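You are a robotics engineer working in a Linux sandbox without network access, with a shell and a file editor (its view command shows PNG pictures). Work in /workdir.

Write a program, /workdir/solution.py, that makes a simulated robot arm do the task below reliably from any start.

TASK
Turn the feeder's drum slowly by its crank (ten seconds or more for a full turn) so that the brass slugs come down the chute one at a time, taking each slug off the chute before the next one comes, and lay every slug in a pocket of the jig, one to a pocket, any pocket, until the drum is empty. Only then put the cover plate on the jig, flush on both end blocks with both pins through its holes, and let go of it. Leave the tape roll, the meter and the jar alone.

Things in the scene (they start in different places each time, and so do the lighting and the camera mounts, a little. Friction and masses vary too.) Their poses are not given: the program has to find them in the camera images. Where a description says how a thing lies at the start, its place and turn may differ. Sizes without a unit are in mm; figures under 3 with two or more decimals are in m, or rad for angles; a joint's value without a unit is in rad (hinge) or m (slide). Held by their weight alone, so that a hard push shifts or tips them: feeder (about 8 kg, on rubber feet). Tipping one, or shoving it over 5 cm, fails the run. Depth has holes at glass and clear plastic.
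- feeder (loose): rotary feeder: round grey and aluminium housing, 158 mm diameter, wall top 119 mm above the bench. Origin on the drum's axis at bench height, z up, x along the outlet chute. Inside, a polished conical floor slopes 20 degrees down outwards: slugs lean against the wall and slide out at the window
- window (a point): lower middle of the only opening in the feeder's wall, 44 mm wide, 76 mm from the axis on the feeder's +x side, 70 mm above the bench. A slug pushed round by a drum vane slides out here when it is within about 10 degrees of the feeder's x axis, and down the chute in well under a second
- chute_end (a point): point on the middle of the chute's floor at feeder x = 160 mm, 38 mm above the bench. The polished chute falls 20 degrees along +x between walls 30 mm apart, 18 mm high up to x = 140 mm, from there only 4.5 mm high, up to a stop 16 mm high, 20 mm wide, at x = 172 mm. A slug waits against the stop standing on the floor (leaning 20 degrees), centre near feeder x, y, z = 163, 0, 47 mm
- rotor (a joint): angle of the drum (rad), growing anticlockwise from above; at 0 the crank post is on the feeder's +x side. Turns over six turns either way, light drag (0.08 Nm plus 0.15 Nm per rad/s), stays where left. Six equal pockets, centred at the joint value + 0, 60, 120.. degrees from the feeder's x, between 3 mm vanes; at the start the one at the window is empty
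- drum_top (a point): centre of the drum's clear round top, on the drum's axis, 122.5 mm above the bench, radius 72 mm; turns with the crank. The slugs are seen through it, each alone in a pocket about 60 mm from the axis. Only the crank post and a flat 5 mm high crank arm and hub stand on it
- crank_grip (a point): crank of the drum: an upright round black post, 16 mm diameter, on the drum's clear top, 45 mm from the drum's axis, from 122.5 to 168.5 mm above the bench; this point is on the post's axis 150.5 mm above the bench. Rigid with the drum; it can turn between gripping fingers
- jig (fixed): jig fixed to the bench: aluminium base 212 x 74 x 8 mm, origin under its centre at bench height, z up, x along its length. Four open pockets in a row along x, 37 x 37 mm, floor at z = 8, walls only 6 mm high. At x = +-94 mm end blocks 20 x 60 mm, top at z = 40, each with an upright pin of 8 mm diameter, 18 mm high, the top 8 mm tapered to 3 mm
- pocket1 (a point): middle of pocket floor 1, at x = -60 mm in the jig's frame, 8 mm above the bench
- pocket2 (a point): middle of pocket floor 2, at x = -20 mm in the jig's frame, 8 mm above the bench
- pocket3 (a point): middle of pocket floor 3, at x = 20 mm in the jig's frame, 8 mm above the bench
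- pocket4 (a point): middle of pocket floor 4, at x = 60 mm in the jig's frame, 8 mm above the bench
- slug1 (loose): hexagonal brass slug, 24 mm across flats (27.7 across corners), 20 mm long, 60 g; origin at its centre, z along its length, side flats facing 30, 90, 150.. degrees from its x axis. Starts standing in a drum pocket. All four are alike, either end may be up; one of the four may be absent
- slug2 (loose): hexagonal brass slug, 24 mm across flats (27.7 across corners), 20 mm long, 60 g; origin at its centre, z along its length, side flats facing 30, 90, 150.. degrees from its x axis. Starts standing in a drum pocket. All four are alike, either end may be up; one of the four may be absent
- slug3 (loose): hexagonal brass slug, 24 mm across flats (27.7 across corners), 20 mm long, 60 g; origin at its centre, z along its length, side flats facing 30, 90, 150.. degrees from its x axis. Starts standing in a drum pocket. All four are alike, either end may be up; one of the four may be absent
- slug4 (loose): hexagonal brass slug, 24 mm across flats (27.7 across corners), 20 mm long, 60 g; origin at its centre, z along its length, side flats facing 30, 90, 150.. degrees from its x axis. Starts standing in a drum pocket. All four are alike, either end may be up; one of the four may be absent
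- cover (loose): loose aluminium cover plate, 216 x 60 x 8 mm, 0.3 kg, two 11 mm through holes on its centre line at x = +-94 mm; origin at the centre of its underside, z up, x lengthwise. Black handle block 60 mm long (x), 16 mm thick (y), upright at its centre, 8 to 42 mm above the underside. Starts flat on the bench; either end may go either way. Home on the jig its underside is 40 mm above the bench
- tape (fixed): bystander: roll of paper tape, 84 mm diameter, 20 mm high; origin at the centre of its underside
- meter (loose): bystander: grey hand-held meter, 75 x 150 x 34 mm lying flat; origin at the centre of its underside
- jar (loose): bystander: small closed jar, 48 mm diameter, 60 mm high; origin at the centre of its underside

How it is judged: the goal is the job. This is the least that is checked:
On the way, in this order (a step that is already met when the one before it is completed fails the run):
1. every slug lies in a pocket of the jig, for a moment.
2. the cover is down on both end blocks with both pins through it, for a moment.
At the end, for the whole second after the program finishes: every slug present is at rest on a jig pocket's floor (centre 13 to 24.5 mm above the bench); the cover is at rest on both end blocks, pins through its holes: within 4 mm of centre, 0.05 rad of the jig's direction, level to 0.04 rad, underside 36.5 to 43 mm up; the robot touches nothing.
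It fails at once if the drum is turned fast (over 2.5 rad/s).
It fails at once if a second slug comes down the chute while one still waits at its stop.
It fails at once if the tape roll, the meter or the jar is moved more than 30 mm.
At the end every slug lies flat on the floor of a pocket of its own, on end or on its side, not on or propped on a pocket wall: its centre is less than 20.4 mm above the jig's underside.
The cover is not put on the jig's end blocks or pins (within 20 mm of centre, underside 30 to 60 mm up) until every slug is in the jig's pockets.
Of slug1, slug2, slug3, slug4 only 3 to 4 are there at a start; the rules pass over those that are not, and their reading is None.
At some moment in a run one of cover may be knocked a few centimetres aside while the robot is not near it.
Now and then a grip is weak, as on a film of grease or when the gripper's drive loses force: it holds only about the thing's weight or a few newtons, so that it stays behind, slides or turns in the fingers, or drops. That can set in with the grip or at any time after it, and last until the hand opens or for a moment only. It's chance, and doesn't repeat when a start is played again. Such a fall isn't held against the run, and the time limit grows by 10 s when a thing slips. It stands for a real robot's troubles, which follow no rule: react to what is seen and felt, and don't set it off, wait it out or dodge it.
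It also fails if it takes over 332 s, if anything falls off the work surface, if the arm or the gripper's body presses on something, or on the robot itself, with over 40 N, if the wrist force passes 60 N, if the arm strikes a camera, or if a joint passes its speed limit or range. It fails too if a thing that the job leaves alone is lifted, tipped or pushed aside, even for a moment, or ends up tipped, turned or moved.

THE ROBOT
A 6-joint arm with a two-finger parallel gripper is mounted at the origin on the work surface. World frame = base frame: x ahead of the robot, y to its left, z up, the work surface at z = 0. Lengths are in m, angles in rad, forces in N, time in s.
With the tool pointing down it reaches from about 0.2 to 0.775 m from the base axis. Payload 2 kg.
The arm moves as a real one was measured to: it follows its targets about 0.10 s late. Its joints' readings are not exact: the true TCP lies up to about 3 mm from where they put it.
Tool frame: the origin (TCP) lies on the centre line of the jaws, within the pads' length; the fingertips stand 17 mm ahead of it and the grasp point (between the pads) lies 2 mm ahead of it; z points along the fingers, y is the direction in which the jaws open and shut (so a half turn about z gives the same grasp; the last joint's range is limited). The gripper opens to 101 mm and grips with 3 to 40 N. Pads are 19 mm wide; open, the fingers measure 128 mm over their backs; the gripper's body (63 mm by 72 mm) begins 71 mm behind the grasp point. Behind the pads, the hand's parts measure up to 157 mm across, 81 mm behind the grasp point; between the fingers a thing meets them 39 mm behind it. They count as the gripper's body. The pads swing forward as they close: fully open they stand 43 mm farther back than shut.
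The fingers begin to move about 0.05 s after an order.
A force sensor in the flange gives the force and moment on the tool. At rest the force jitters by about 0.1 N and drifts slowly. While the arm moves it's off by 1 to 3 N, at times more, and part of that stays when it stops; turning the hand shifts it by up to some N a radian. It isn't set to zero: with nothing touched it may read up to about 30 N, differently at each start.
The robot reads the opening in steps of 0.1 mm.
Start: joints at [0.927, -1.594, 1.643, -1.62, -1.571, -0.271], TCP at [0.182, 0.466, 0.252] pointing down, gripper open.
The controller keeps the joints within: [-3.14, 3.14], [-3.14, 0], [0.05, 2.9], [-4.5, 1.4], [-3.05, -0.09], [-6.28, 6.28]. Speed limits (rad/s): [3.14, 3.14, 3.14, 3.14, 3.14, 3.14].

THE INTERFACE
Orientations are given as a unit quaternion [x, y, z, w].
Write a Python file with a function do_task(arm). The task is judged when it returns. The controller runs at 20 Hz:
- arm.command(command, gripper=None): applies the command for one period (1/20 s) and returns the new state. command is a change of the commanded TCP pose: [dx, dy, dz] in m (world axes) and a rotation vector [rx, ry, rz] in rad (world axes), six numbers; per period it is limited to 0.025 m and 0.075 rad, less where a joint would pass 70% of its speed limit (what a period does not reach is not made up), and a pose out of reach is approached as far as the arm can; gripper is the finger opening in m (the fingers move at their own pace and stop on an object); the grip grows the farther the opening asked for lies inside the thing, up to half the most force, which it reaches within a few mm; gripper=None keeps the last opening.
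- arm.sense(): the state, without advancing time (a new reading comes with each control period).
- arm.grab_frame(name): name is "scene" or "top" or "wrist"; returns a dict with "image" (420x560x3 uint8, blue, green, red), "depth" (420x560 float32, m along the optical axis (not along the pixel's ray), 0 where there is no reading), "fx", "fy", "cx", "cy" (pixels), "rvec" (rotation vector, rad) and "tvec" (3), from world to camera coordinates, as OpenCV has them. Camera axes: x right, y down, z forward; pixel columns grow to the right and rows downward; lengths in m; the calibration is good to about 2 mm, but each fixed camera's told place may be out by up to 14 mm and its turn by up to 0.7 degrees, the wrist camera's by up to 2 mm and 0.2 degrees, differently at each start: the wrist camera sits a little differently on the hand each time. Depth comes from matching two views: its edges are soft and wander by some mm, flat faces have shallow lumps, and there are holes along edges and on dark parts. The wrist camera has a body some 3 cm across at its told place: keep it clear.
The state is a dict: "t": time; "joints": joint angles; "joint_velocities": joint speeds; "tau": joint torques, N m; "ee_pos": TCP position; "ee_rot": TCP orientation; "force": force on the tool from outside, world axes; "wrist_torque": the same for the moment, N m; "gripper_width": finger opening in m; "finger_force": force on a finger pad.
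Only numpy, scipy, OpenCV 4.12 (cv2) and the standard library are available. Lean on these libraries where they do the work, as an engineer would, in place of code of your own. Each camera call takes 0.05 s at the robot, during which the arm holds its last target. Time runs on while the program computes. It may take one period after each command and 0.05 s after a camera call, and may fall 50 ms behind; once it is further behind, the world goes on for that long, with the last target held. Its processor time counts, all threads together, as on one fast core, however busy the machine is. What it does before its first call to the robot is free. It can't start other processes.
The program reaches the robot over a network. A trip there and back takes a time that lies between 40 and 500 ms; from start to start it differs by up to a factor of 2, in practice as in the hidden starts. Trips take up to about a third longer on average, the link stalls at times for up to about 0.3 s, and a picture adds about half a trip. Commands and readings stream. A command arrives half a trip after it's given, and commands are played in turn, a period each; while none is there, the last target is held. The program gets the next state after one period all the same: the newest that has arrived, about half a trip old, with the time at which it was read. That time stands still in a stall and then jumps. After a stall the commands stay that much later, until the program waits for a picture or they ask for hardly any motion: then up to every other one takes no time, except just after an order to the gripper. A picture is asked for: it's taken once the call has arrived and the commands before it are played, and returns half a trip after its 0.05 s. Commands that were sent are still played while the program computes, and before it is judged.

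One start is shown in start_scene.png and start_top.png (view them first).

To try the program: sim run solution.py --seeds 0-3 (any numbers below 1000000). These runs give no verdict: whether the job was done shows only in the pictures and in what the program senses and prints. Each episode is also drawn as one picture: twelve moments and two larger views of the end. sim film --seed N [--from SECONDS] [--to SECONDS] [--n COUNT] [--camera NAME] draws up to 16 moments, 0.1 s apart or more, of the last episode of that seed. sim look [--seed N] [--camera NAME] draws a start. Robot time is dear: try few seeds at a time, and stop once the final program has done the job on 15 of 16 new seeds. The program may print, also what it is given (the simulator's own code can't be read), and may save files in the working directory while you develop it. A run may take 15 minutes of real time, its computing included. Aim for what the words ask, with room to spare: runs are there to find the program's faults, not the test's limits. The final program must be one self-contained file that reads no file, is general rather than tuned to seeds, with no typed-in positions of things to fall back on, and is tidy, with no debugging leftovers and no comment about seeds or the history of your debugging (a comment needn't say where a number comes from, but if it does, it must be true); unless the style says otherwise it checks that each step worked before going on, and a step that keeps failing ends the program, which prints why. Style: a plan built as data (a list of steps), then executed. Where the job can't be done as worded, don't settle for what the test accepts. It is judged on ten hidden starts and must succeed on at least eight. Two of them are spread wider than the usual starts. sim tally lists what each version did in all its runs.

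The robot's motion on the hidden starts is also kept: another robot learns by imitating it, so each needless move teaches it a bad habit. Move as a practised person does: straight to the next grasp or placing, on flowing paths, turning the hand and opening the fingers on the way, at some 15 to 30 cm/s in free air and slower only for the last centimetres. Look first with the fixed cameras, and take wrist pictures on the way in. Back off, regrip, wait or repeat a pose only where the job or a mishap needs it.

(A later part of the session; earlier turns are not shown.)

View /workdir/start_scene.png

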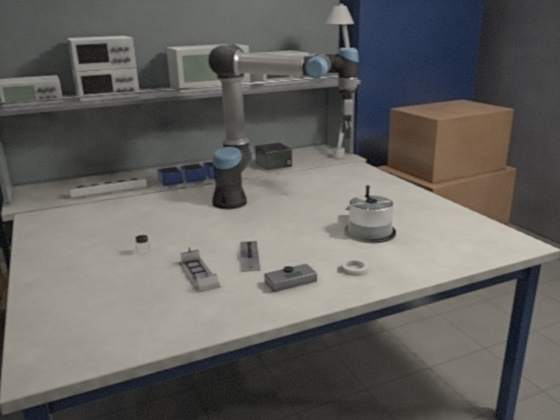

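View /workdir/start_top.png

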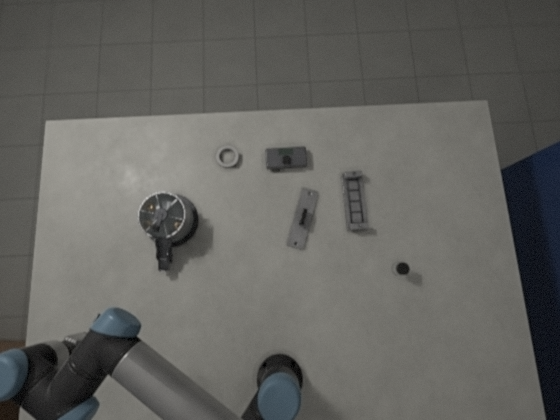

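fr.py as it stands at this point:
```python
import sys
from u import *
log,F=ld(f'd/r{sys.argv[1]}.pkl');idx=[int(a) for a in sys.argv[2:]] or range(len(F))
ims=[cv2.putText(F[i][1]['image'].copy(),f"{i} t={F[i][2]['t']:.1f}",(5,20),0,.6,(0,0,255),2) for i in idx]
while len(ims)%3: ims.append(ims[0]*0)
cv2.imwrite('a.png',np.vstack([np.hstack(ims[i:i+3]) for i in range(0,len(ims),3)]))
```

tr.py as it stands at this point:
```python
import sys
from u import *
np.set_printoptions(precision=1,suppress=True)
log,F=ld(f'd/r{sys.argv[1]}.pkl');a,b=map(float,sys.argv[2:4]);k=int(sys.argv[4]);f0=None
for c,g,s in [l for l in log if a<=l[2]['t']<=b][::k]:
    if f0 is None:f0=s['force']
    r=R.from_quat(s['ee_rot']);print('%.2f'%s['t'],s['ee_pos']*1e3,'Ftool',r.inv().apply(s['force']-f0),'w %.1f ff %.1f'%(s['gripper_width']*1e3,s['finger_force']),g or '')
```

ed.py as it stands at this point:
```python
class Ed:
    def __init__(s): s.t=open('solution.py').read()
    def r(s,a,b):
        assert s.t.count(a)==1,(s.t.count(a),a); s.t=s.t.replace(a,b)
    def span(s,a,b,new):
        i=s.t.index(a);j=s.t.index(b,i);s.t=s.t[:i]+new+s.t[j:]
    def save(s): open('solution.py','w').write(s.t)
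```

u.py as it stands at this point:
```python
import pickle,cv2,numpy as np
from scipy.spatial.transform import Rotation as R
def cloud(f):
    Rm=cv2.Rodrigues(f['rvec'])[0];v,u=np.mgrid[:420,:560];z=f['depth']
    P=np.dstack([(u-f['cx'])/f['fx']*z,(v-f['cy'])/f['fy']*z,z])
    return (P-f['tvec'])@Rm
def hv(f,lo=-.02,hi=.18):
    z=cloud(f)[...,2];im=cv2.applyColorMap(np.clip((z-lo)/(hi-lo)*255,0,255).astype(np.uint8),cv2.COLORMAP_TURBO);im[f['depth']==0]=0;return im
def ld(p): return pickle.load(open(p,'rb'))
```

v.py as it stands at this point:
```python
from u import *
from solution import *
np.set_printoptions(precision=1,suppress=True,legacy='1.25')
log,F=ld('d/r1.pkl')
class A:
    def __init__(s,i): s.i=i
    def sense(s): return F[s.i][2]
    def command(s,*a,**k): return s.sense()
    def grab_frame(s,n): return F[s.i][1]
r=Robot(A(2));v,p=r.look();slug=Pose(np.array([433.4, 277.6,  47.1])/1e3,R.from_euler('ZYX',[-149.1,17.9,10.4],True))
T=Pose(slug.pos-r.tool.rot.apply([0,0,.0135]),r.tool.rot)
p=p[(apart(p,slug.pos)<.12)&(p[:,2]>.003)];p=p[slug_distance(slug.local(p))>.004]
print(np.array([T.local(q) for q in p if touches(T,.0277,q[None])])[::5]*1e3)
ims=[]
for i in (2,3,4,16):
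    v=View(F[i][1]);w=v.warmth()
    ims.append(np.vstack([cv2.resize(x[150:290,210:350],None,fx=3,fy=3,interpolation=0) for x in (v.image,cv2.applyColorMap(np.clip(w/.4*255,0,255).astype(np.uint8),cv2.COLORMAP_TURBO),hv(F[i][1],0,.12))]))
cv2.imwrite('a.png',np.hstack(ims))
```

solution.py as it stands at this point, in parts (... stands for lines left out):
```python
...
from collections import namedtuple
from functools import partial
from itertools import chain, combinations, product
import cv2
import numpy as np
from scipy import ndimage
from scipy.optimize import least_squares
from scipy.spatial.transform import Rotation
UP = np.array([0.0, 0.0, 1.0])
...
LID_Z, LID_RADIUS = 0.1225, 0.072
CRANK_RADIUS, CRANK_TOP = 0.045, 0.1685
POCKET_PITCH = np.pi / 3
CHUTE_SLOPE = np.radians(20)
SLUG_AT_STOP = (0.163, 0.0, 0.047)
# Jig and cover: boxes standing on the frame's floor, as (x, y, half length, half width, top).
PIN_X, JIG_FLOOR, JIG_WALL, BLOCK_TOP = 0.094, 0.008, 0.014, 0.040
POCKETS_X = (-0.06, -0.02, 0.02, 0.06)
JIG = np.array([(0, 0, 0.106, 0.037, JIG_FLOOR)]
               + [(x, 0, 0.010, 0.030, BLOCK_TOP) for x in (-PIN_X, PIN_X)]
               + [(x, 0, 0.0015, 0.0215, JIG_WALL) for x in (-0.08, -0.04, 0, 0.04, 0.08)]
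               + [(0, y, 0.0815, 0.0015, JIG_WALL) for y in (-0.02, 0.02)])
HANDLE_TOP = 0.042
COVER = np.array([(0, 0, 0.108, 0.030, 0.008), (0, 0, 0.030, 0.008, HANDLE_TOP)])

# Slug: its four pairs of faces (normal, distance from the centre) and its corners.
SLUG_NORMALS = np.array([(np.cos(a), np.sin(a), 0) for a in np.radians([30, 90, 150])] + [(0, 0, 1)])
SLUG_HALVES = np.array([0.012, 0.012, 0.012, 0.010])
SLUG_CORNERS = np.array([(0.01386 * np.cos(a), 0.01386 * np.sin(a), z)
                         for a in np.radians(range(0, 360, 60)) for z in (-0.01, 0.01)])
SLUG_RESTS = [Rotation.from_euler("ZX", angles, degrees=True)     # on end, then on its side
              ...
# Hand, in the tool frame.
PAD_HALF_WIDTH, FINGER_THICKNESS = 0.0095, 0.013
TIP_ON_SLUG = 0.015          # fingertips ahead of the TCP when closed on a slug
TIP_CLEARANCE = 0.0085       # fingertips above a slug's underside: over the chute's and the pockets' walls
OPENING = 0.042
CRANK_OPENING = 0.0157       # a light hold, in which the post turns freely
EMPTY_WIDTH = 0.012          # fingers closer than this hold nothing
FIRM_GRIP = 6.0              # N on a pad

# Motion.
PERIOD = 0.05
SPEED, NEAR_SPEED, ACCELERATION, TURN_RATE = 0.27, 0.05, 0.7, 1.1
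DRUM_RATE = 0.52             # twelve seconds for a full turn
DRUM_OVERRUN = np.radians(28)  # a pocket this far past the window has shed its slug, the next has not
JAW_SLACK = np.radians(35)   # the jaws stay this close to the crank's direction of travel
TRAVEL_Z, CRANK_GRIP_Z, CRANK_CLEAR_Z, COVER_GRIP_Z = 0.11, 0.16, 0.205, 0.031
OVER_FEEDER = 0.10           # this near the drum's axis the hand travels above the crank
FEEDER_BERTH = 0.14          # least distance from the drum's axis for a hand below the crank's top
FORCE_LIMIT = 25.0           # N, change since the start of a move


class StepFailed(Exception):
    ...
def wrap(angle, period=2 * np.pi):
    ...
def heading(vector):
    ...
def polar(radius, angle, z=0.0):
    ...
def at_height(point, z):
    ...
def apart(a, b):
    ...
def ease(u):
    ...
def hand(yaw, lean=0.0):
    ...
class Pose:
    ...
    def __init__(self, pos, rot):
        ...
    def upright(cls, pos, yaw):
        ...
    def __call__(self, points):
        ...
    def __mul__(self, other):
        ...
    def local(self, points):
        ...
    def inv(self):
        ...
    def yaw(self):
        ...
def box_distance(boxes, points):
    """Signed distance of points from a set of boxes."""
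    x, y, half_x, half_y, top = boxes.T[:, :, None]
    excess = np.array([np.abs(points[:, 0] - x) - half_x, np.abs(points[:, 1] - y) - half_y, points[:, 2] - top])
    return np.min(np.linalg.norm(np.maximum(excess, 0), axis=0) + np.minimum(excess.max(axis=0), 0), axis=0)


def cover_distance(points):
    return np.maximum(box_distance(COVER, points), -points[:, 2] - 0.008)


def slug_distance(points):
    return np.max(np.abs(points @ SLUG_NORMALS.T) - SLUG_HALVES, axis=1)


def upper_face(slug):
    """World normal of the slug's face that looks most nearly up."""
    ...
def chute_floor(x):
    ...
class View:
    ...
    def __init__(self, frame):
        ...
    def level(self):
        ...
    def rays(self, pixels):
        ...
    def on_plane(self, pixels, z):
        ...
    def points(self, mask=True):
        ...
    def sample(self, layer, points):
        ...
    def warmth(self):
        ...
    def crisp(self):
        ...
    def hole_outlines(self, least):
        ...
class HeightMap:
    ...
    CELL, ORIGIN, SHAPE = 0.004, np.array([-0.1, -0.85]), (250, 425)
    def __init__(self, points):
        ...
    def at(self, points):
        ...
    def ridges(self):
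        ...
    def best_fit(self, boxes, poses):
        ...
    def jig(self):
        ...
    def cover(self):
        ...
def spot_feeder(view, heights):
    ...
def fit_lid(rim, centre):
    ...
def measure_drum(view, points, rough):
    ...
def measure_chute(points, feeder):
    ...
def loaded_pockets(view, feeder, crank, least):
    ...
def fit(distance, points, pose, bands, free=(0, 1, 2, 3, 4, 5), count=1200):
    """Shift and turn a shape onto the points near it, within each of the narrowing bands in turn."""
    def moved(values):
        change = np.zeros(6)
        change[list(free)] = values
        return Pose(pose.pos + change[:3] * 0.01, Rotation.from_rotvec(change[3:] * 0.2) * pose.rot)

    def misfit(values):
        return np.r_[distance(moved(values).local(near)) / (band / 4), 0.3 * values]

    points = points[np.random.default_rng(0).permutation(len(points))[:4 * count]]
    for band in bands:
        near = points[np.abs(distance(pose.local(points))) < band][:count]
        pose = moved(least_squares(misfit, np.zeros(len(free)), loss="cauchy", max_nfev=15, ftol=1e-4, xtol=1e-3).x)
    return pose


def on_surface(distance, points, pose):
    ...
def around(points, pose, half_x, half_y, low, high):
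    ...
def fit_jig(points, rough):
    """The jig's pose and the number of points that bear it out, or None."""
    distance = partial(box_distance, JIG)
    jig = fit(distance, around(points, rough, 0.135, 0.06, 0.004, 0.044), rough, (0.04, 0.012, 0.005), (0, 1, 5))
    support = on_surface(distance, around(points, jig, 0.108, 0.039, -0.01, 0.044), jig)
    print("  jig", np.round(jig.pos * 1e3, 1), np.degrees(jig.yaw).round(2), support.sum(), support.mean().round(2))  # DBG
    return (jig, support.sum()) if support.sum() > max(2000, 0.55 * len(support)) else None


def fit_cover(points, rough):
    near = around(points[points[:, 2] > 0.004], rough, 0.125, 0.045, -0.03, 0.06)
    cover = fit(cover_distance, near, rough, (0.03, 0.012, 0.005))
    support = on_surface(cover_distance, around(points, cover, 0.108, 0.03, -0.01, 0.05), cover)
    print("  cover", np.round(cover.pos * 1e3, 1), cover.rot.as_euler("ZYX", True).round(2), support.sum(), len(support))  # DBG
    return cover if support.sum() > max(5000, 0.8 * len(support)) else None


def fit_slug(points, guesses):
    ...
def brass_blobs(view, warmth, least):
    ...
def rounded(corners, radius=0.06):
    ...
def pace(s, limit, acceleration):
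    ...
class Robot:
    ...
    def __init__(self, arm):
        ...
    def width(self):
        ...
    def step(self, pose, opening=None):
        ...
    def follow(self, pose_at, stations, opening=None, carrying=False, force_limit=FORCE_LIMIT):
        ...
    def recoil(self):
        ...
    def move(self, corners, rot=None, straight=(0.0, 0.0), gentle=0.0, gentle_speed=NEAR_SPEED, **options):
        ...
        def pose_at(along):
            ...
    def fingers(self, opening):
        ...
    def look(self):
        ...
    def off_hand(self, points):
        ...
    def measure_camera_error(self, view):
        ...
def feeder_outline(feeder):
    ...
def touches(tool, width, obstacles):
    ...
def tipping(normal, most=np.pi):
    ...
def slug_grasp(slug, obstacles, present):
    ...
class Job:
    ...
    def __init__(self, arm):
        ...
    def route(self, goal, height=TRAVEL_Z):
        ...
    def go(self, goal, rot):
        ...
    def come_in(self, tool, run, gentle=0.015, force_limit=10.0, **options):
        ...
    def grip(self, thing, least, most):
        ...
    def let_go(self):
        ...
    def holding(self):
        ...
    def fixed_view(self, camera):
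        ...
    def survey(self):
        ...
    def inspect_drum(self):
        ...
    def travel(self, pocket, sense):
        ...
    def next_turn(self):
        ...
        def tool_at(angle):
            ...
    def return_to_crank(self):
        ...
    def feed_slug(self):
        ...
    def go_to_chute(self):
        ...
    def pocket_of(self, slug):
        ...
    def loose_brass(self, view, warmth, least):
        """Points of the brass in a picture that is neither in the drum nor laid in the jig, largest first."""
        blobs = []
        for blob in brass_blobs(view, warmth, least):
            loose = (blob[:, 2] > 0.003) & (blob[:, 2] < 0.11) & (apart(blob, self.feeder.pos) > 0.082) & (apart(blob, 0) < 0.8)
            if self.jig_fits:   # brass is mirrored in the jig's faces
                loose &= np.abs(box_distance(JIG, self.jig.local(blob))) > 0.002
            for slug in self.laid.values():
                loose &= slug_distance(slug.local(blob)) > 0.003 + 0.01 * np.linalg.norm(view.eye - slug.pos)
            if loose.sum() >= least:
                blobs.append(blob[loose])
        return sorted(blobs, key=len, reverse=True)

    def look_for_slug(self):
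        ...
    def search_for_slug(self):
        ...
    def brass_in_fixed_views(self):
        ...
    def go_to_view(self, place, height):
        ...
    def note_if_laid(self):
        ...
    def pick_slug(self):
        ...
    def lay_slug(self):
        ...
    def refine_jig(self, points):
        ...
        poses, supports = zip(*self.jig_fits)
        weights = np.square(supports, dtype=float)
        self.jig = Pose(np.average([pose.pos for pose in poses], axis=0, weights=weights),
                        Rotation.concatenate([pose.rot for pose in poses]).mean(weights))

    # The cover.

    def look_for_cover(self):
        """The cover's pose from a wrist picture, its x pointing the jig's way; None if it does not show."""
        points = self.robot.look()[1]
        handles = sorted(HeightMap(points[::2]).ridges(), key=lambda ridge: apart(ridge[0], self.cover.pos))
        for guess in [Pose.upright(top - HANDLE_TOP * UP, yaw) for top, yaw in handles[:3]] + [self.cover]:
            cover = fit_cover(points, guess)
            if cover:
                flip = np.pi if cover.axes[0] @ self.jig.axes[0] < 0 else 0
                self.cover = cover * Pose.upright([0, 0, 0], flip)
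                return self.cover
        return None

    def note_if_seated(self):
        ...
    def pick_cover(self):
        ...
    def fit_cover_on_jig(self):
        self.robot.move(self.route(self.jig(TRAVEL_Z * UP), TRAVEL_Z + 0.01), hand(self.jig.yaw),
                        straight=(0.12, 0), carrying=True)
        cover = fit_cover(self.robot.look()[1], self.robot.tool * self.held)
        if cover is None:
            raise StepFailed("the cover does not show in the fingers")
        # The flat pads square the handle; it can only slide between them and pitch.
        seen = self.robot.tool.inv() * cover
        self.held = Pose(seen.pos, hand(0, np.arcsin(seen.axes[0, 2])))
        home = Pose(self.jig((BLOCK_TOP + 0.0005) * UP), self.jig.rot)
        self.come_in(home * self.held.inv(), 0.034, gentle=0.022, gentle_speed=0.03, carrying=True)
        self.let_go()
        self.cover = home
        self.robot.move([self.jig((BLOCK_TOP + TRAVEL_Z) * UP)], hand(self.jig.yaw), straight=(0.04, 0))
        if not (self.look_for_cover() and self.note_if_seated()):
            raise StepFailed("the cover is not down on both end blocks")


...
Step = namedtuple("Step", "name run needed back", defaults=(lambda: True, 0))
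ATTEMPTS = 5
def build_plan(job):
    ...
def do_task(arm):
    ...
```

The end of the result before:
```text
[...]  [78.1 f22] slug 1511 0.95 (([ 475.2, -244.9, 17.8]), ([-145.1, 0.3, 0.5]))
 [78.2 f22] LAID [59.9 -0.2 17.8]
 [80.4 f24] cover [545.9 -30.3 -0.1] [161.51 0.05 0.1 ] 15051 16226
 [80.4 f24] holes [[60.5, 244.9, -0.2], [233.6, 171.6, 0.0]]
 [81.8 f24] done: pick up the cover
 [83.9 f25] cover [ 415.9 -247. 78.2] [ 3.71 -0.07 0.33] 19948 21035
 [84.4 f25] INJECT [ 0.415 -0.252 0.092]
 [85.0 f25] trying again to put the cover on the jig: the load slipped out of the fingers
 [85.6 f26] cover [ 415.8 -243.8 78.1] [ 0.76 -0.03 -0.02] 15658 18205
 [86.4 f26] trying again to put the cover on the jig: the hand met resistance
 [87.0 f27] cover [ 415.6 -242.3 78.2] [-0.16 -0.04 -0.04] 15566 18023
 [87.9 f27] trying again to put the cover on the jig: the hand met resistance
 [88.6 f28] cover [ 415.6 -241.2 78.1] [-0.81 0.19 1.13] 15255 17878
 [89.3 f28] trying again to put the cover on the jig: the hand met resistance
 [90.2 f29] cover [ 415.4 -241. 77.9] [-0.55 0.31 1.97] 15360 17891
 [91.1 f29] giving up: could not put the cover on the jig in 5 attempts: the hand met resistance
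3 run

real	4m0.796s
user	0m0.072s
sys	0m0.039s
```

```bash
cd /workdir; python3 fr.py 8 25 26 27 28 29 10; python3 tr.py 8 84.2 86.4 2; echo; python3 tr.py 6 53.3 54.2 1; echo; python3 tr.py 6 68.7 69.8 1
```

View /workdir/a.png

```text
84.22 [ 415.1 -251.2  103.3] Ftool [0. 0. 0.] w 15.5 ff 18.4 
84.32 [ 414.9 -251.5   96.9] Ftool [ 0.6 -0.4  0.9] w 15.5 ff 18.4 
84.42 [ 414.8 -251.5   92.5] Ftool [-0.6  0.   0.1] w 15.5 ff 18.4 
84.52 [ 414.9 -251.6   89.3] Ftool [-0.5 -0.6 -0.2] w 15.5 ff 18.4 
84.62 [ 415.  -251.7   86.2] Ftool [-0.8  0.3 -3.6] w 19.4 ff 0.0 0.004
84.72 [ 414.6 -251.3   86. ] Ftool [-0.7  0.4  0.3] w 17.4 ff 0.0 
84.82 [ 414.8 -251.5   98.8] Ftool [-0.5 -0.3 -0.1] w 14.9 ff 20.4 
84.92 [ 415.1 -251.8  109. ] Ftool [-0.7  0.   0.1] w 14.9 ff 20.4 
85.02 [ 415.1 -251.7  113. ] Ftool [-0.3  0.5 -0.3] w 14.9 ff 20.4 
85.12 [ 415.  -251.6  113.6] Ftool [-0.1  0.3 -0.2] w 14.9 ff 20.4 
85.18 [ 415.  -251.4  113.3] Ftool [-0.2  0.3  0.2] w 14.9 ff 20.4 
85.32 [ 415.2 -249.8  110.7] Ftool [-0.3  0.9  0.8] w 14.9 ff 20.4 
85.67 [ 415.3 -249.2  109.7] Ftool [-0.7  0.2  0.2] w 14.9 ff 20.4 
85.78 [ 415.3 -249.8  109.4] Ftool [-0.6 -0.7 -0.3] w 14.9 ff 20.4 
85.87 [ 415.2 -251.9  107.7] Ftool [-0.8  0.1  0.2] w 14.9 ff 20.4 
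85.97 [ 415.1 -254.   101.5] Ftool [-1.2 -2.8 -1.3] w 14.9 ff 20.6 
86.08 [ 414.7 -253.5   94.9] Ftool [-2.2 -9.1 -1.3] w 14.8 ff 20.6 
86.17 [ 414.4 -253.2   93.9] Ftool [-1.2 -5.3  5.2] w 14.8 ff 20.2 
86.28 [ 415.  -254.7  109.4] Ftool [-0.   1.2 -0.2] w 14.9 ff 20.4 
86.38 [ 415.2 -254.9  117.9] Ftool [-0.6  0.1  0.9] w 14.9 ff 20.4 

53.34 [339.7 327.8  60. ] Ftool [0. 0. 0.] w 25.9 ff 17.8 
53.39 [339.8 327.8  60.1] Ftool [0.2 0.4 2.6] w 25.9 ff 17.6 
53.44 [339.8 327.8  60.1] Ftool [0.2 0.3 2.7] w 25.9 ff 17.6 
53.49 [339.8 327.8  60.1] Ftool [ 0.9 -0.5  6.2] w 25.9 ff 18.0 
53.53 [339.7 327.8  60. ] Ftool [0.6 0.1 7.6] w 26.9 ff 5.9 
53.58 [339.7 327.7  59.9] Ftool [ 1.1 -0.2  7.4] w 27.1 ff 2.9 
53.64 [339.7 327.7  59.9] Ftool [ 1.  -0.1  7.4] w 27.2 ff 2.6 
53.68 [339.5 327.7  60. ] Ftool [ 0.7 -0.2  7.4] w 27.2 ff 2.6 
53.74 [339.2 327.7  60.8] Ftool [0.2 0.4 8.6] w 27.2 ff 2.5 
53.78 [338.7 327.6  62.1] Ftool [0.1 0.4 8.5] w 27.2 ff 2.2 
53.84 [337.5 327.4  65.3] Ftool [-0.3  0.   9.7] w 27.1 ff 2.4 
53.89 [335.8 327.3  69.7] Ftool [ 0.  -1.1  9.3] w 26.6 ff 2.3 
53.94 [333.8 327.1  75.7] Ftool [-0.3 -0.7  9.3] w 19.4 ff 0.0 
53.98 [331.9 326.9  81.3] Ftool [ 0.7 -0.5  9.5] w 11.0 ff 0.0 
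54.03 [330.  325.7  88.2] Ftool [-0.9 -1.5  8.6] w 4.3 ff 0.0 
54.09 [329.  322.1  95.5] Ftool [ 0.1 -1.6  6.8] w 4.1 ff 0.0 
54.13 [329.4 317.8  99.8] Ftool [ 0.1 -1.1  7.7] w 4.1 ff 0.0 
54.18 [330.7 311.7 103.6] Ftool [-0.5 -1.1  8.4] w 4.1 ff 0.0 

68.73 [420.8  10.5  31.1] Ftool [0. 0. 0.] w 15.5 ff 17.8 
68.78 [420.8  10.5  31.1] Ftool [ 0.3  0.4 -0.2] w 15.5 ff 17.8 
68.83 [420.8  10.5  31.1] Ftool [-0.   0.4 -0.2] w 15.5 ff 17.8 
68.88 [420.8  10.5  31.1] Ftool [ 0.   0.4 -0.4] w 15.5 ff 17.8 
68.92 [420.8  10.5  31.1] Ftool [0.4 1.2 1.2] w 15.6 ff 16.0 
68.97 [420.8  10.5  31.1] Ftool [0.5 0.9 1. ] w 15.7 ff 12.1 
69.03 [420.8  10.5  31.1] Ftool [0.4 1.  1. ] w 15.7 ff 11.6 
69.08 [420.8  10.5  31.1] Ftool [0.2 0.8 1.2] w 15.7 ff 11.5 
69.12 [420.7  10.5  31.2] Ftool [0.3 0.9 2.6] w 15.7 ff 11.4 
69.18 [420.5  10.6  31.7] Ftool [-0.1  1.1  3.8] w 15.7 ff 11.1 
69.22 [420.5  10.6  32.8] Ftool [-0.1  1.7  3.4] w 15.7 ff 10.6 
69.28 [420.4  10.6  36.1] Ftool [0.3 2.2 3.1] w 15.7 ff 9.4 
69.33 [420.4  10.6  40.6] Ftool [0.7 1.6 3.7] w 15.6 ff 10.0 
69.38 [420.4  10.6  45.7] Ftool [1.3 1.  3.3] w 15.5 ff 10.0 
69.42 [420.4  10.6  53.4] Ftool [-0.   0.5  3.5] w 15.3 ff 10.0 
69.47 [420.6  10.5  62.8] Ftool [0.9 2.  2.6] w 11.0 ff 0.0 
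69.53 [420.9  10.1  75. ] Ftool [-0.1 -0.5  1.7] w 4.2 ff 0.0 
69.58 [421.8   8.7  85.5] Ftool [-0.2 -0.3  1.4] w 4.1 ff 0.0 
69.62 [423.2   6.3  93.5] Ftool [ 1.4 -0.1  1.8] w 4.1 ff 0.0 
69.67 [425.7   1.8 101.6] Ftool [ 1.5 -0.8  1.8] w 4.1 ff 0.0 
69.72 [429.2  -4.5 108. ] Ftool [ 1.5 -0.1  1.2] w 4.1 ff 0.0 
69.78 [433.9 -13.1 113.2] Ftool [0.9 1.  0.1] w 4.1 ff 0.0
```

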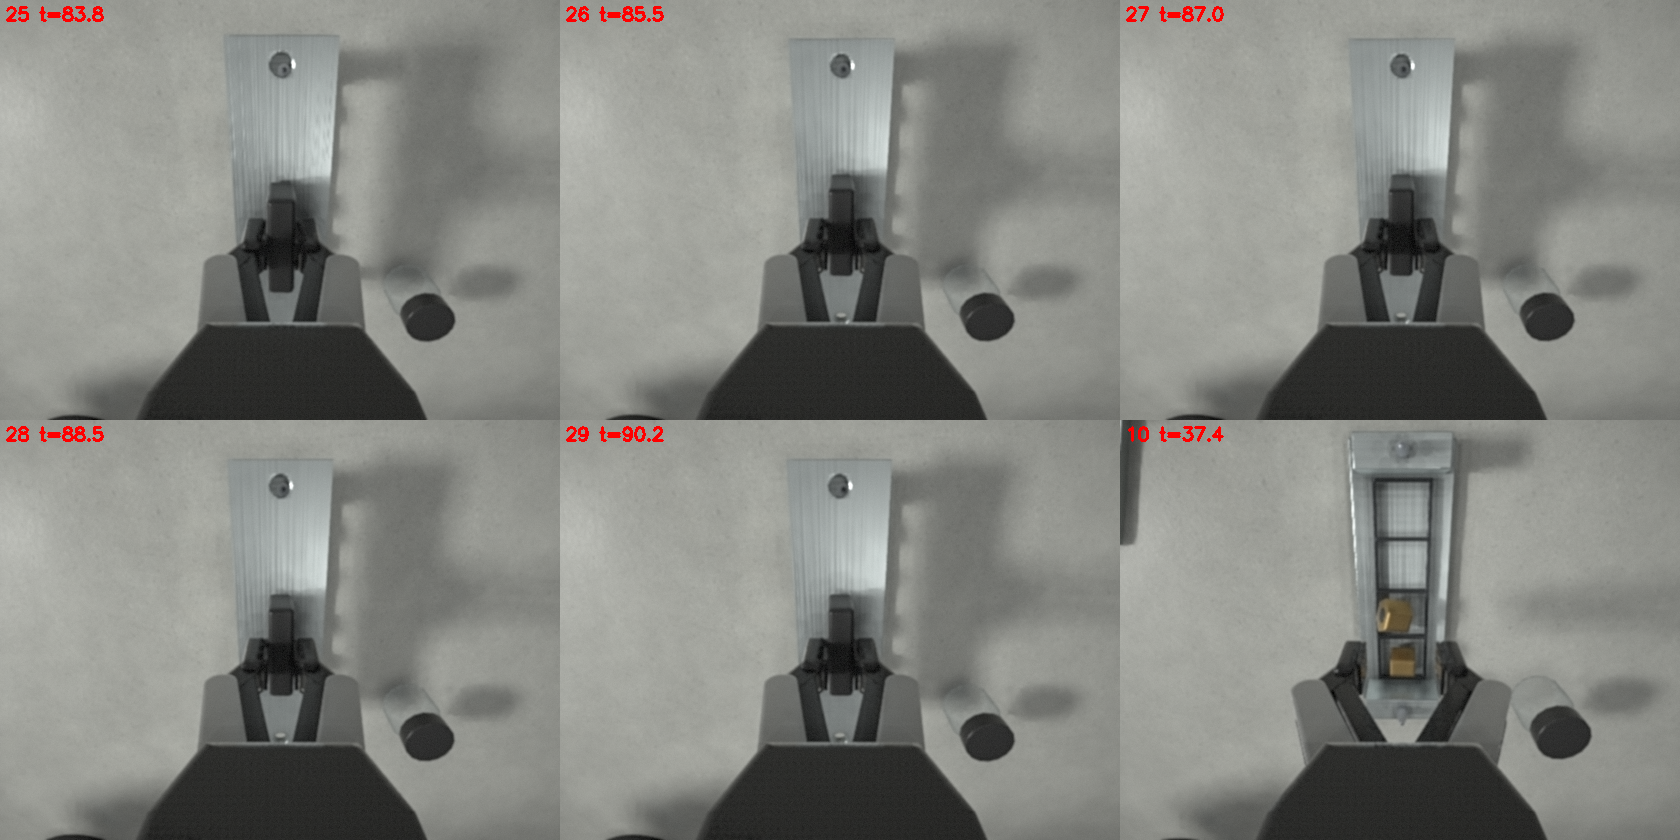

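```bash
cd /workdir; python3 - <<'E'
from ed import *
e=Ed()
e.r('Pose(pose.pos + change[:3] * 0.01, Rotation.from_rotvec(change[3:] * 0.2) * pose.rot)','Pose(pose(change[:3] * 0.01), pose.rot * Rotation.from_rotvec(change[3:] * 0.2))')
e.r('''narrowing bands in turn."""''','''narrowing bands in turn.

    `free` picks from the shape's own motions: along its x, y, z, then about them.
    """''')
e.span('def fit_cover(','    support = on_surface(cover','''def fit_cover(points, rough, free=(0, 1, 2, 3, 4, 5)):
    """The cover's pose, or None. Height and tilt come first, so that what lies below can be left out."""
    points = points[points[:, 2] > 0.004]
    cover = fit(cover_distance, around(points, rough, 0.1, 0.024, -0.04, 0.06), rough, (0.04, 0.01),
                [motion for motion in free if motion in (2, 3, 4)], count=600)
    cover = fit(cover_distance, around(points, cover, 0.125, 0.045, 0.003, 0.046), cover, (0.03, 0.012, 0.005), free)
''')
e.r('''    def look_for_cover(self):''','''    def look_past_jig(self):
        """The points of a wrist picture that are not on the jig."""
        points = self.robot.look()[1]
        points = points[points[:, 2] > 0.004]
        return points[box_distance(JIG[:3], self.jig.local(points)) > 0.003]

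    def look_for_cover(self):''')
e.r('''        points = self.robot.look()[1]
        handles''','''        points = self.look_past_jig()
        handles''')
e.span('        self.robot.move(self.route(self.jig(TRAVEL_Z','        home = ','''        self.robot.move(self.route(self.jig(COVER_TRAVEL_Z * UP), COVER_TRAVEL_Z), hand(self.jig.yaw),
                        straight=(0.12, 0), carrying=True)
        # The flat pads centre and square the handle: it can only slide between them and pitch.
        squared = Pose(self.held.pos * (1, 0, 1), hand(0, np.arcsin(self.held.axes[0, 2])))
        cover = fit_cover(self.look_past_jig(), self.robot.tool * squared, free=(0, 2, 4))
        if cover is None:
            raise StepFailed("the cover does not show in the fingers")
        self.held = self.robot.tool.inv() * cover
''')
e.r('TRAVEL_Z, CRANK_GRIP_Z, CRANK_CLEAR_Z, COVER_GRIP_Z = 0.11, 0.16, 0.205, 0.031','''TRAVEL_Z = 0.11              # heights of the TCP
CRANK_GRIP_Z, CRANK_CLEAR_Z = 0.16, 0.205
COVER_GRIP_Z, COVER_TRAVEL_Z = 0.031, 0.125''')
e.r('FIRM_GRIP = 6.0 ','FIRM_GRIP = 9.0 ')
e.r('''        self.come_in(home * self.held.inv(), 0.034, gentle=0.022, gentle_speed=0.03, carrying=True)''','''        self.come_in(home * self.held.inv(), 0.034, gentle=0.022, gentle_speed=0.03, force_limit=18.0, carrying=True)''')
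e.save()
E
cat > off.py <<'E'
from u import *
from solution import *
np.set_printoptions(precision=1,suppress=True,legacy='1.25')
class A:
    def __init__(s,F,i): s.F=F;s.i=i
    def sense(s): return s.F[s.i][2]
    def command(s,*a,**k): return s.sense()
    def grab_frame(s,n): return s.F[s.i][1]
def job(F,i):
    j=Job(A(F,1));j.robot.look();ce=j.robot.camera_error
    j=Job(A(F,i));j.robot.camera_error=ce;return j
E
cat > v.py <<'E'
from off import *
for seed,J,idx in [(8,(415.2,-249.2,3.9),(24,25,26,29)),(6,(541.2,-211.1,-1.3),(22,25,26)),(7,(491.8,-328.5,1.2),(23,24,25))]:
  log,F=ld(f'd/r{seed}.pkl')
  for i in idx:
    j=job(F,i);j.jig=Pose.upright([J[0]/1e3,J[1]/1e3,0],np.radians(J[2]));j.cover=j.robot.tool*Pose([0,0,.031],hand(0))
    if j.robot.width<.02: c=fit_cover(j.look_past_jig(),j.cover,(0,2,4));print(seed,i,'held',j.robot.tool.local(c.pos)*1e3)
    else: j.look_for_cover()
# scene camera as the stand-in for the survey
for i in range(14):
    d=ld(f'd/s{i}.pkl');o=[]
    for n in ('top','scene'):
        v=View(d[n]).level();h=HeightMap(v.points());o.append([spot_feeder(v,h),h.jig(),h.cover()])
    print(i,[a is not None for a in o[0]],[b and (round(apart(a.pos,b.pos)*1e3),round(np.degrees(wrap(a.yaw-b.yaw,np.pi)))) for a,b in zip(*o)])
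E
python3 v.py | grep -v camera
```

```text
  cover [545.9 -30.3  -0. ] [161.6   0.    0.1] 15025 15970
  cover [ 415.5 -249.1   78.3] [ 4.4 -0.1  0. ] 19561 20870
8 25 held [ 0.2  0.  31.5]
  cover [ 415.8 -249.1   75.3] [ 4.4 -0.9  0. ] 5993 18684
Traceback (most recent call last):
  File "/workdir/v.py", line 6, in <module>
    if j.robot.width<.02: c=fit_cover(j.look_past_jig(),j.cover,(0,2,4));print(seed,i,'held',j.robot.tool.local(c.pos)*1e3)
                                                                                                                ^^^^^
AttributeError: 'NoneType' object has no attribute 'pos'
```

```bash
cd /workdir; python3 - <<'E'
from ed import *
e=Ed()
e.span('def cover_distance','def slug_distance','''def jig_distance(points):
    return box_distance(JIG, points)


def cover_distance(points):
    return box_distance(COVER, points)


''')
e.r('''    cover = fit(cover_distance, around(points, rough, 0.1, 0.024, -0.04, 0.06), rough, (0.04, 0.01),
                [motion''','''    cover = fit(lambda p: p[:, 2] - PLATE_TOP, around(points, rough, 0.1, 0.024, -0.04, 0.06), rough,
                (0.05, 0.015, 0.005), [motion''')
e.r('HANDLE_TOP = 0.042','PLATE_TOP, HANDLE_TOP = 0.008, 0.042');e.r('0.030, 0.008), (0, 0','0.030, PLATE_TOP), (0, 0')
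e.r('''    distance = partial(box_distance, JIG)
    jig = fit(distance,''','    jig = fit(jig_distance,');e.r('on_surface(distance, around','on_surface(jig_distance, around')
e.r('box_distance(JIG, self.jig.local(blob))','jig_distance(self.jig.local(blob))')
e.save()
E
python3 v.py | grep -v camera
```

```text
  cover [545.9 -30.3  -0. ] [161.6   0.    0.1] 15025 15970
  cover [ 415.5 -249.1   78.3] [ 4.4 -0.1  0. ] 19545 20868
8 25 held [ 0.2  0.  31.5]
  cover [ 415.9 -249.1   62. ] [ 4.4 -0.1  0. ] 17531 18985
8 26 held [ 0.6  0.  47.8]
  cover [ 415.9 -249.1   61.6] [4.4 0.1 0. ] 16099 18665
8 29 held [ 0.6 -0.  48.1]
  cover [420.6  10.5  -0.1] [-147.     0.    -0.1] 14468 15306
  cover [ 540.4 -211.    78.8] [-1.4  0.3  0. ] 19881 20905
6 25 held [-0.4 -0.  30.9]
  cover [ 541.3 -211.3   40. ] [178.9   0.   -0. ] 14476 15503
  cover [400.  112.6  -0.1] [-176.     0.     0.1] 14357 15238
  cover [ 491.1 -328.3   73.7] [ 1.2 -0.1  0. ] 18798 20099
7 24 held [-0.5  0.  36. ]
  cover [ 491.8 -328.1   39.8] [-179.8    0.     0. ] 14340 15419
0 [True, True, True] [None, None, (37, -7)]
1 [True, True, True] [None, (13, 0), (14, 11)]
2 [True, True, True] [None, None, (24, 12)]
3 [True, True, True] [None, (112, -69), (33, 0)]
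4 [True, True, True] [None, None, (15, 14)]
5 [True, True, True] [None, (13, 2), (20, 19)]
6 [True, True, True] [None, None, (10, -2)]
7 [True, True, True] [None, (14, 1), (23, 2)]
8 [True, True, True] [None, (20, -1), (29, -7)]
9 [True, True, True] [None, None, (27, 20)]
10 [True, True, True] [None, None, (29, 15)]
11 [True, True, True] [None, None, (39, 3)]
12 [True, True, True] [None, None, (15, -3)]
13 [True, True, True] [None, (333, 3), (29, 1)]
```

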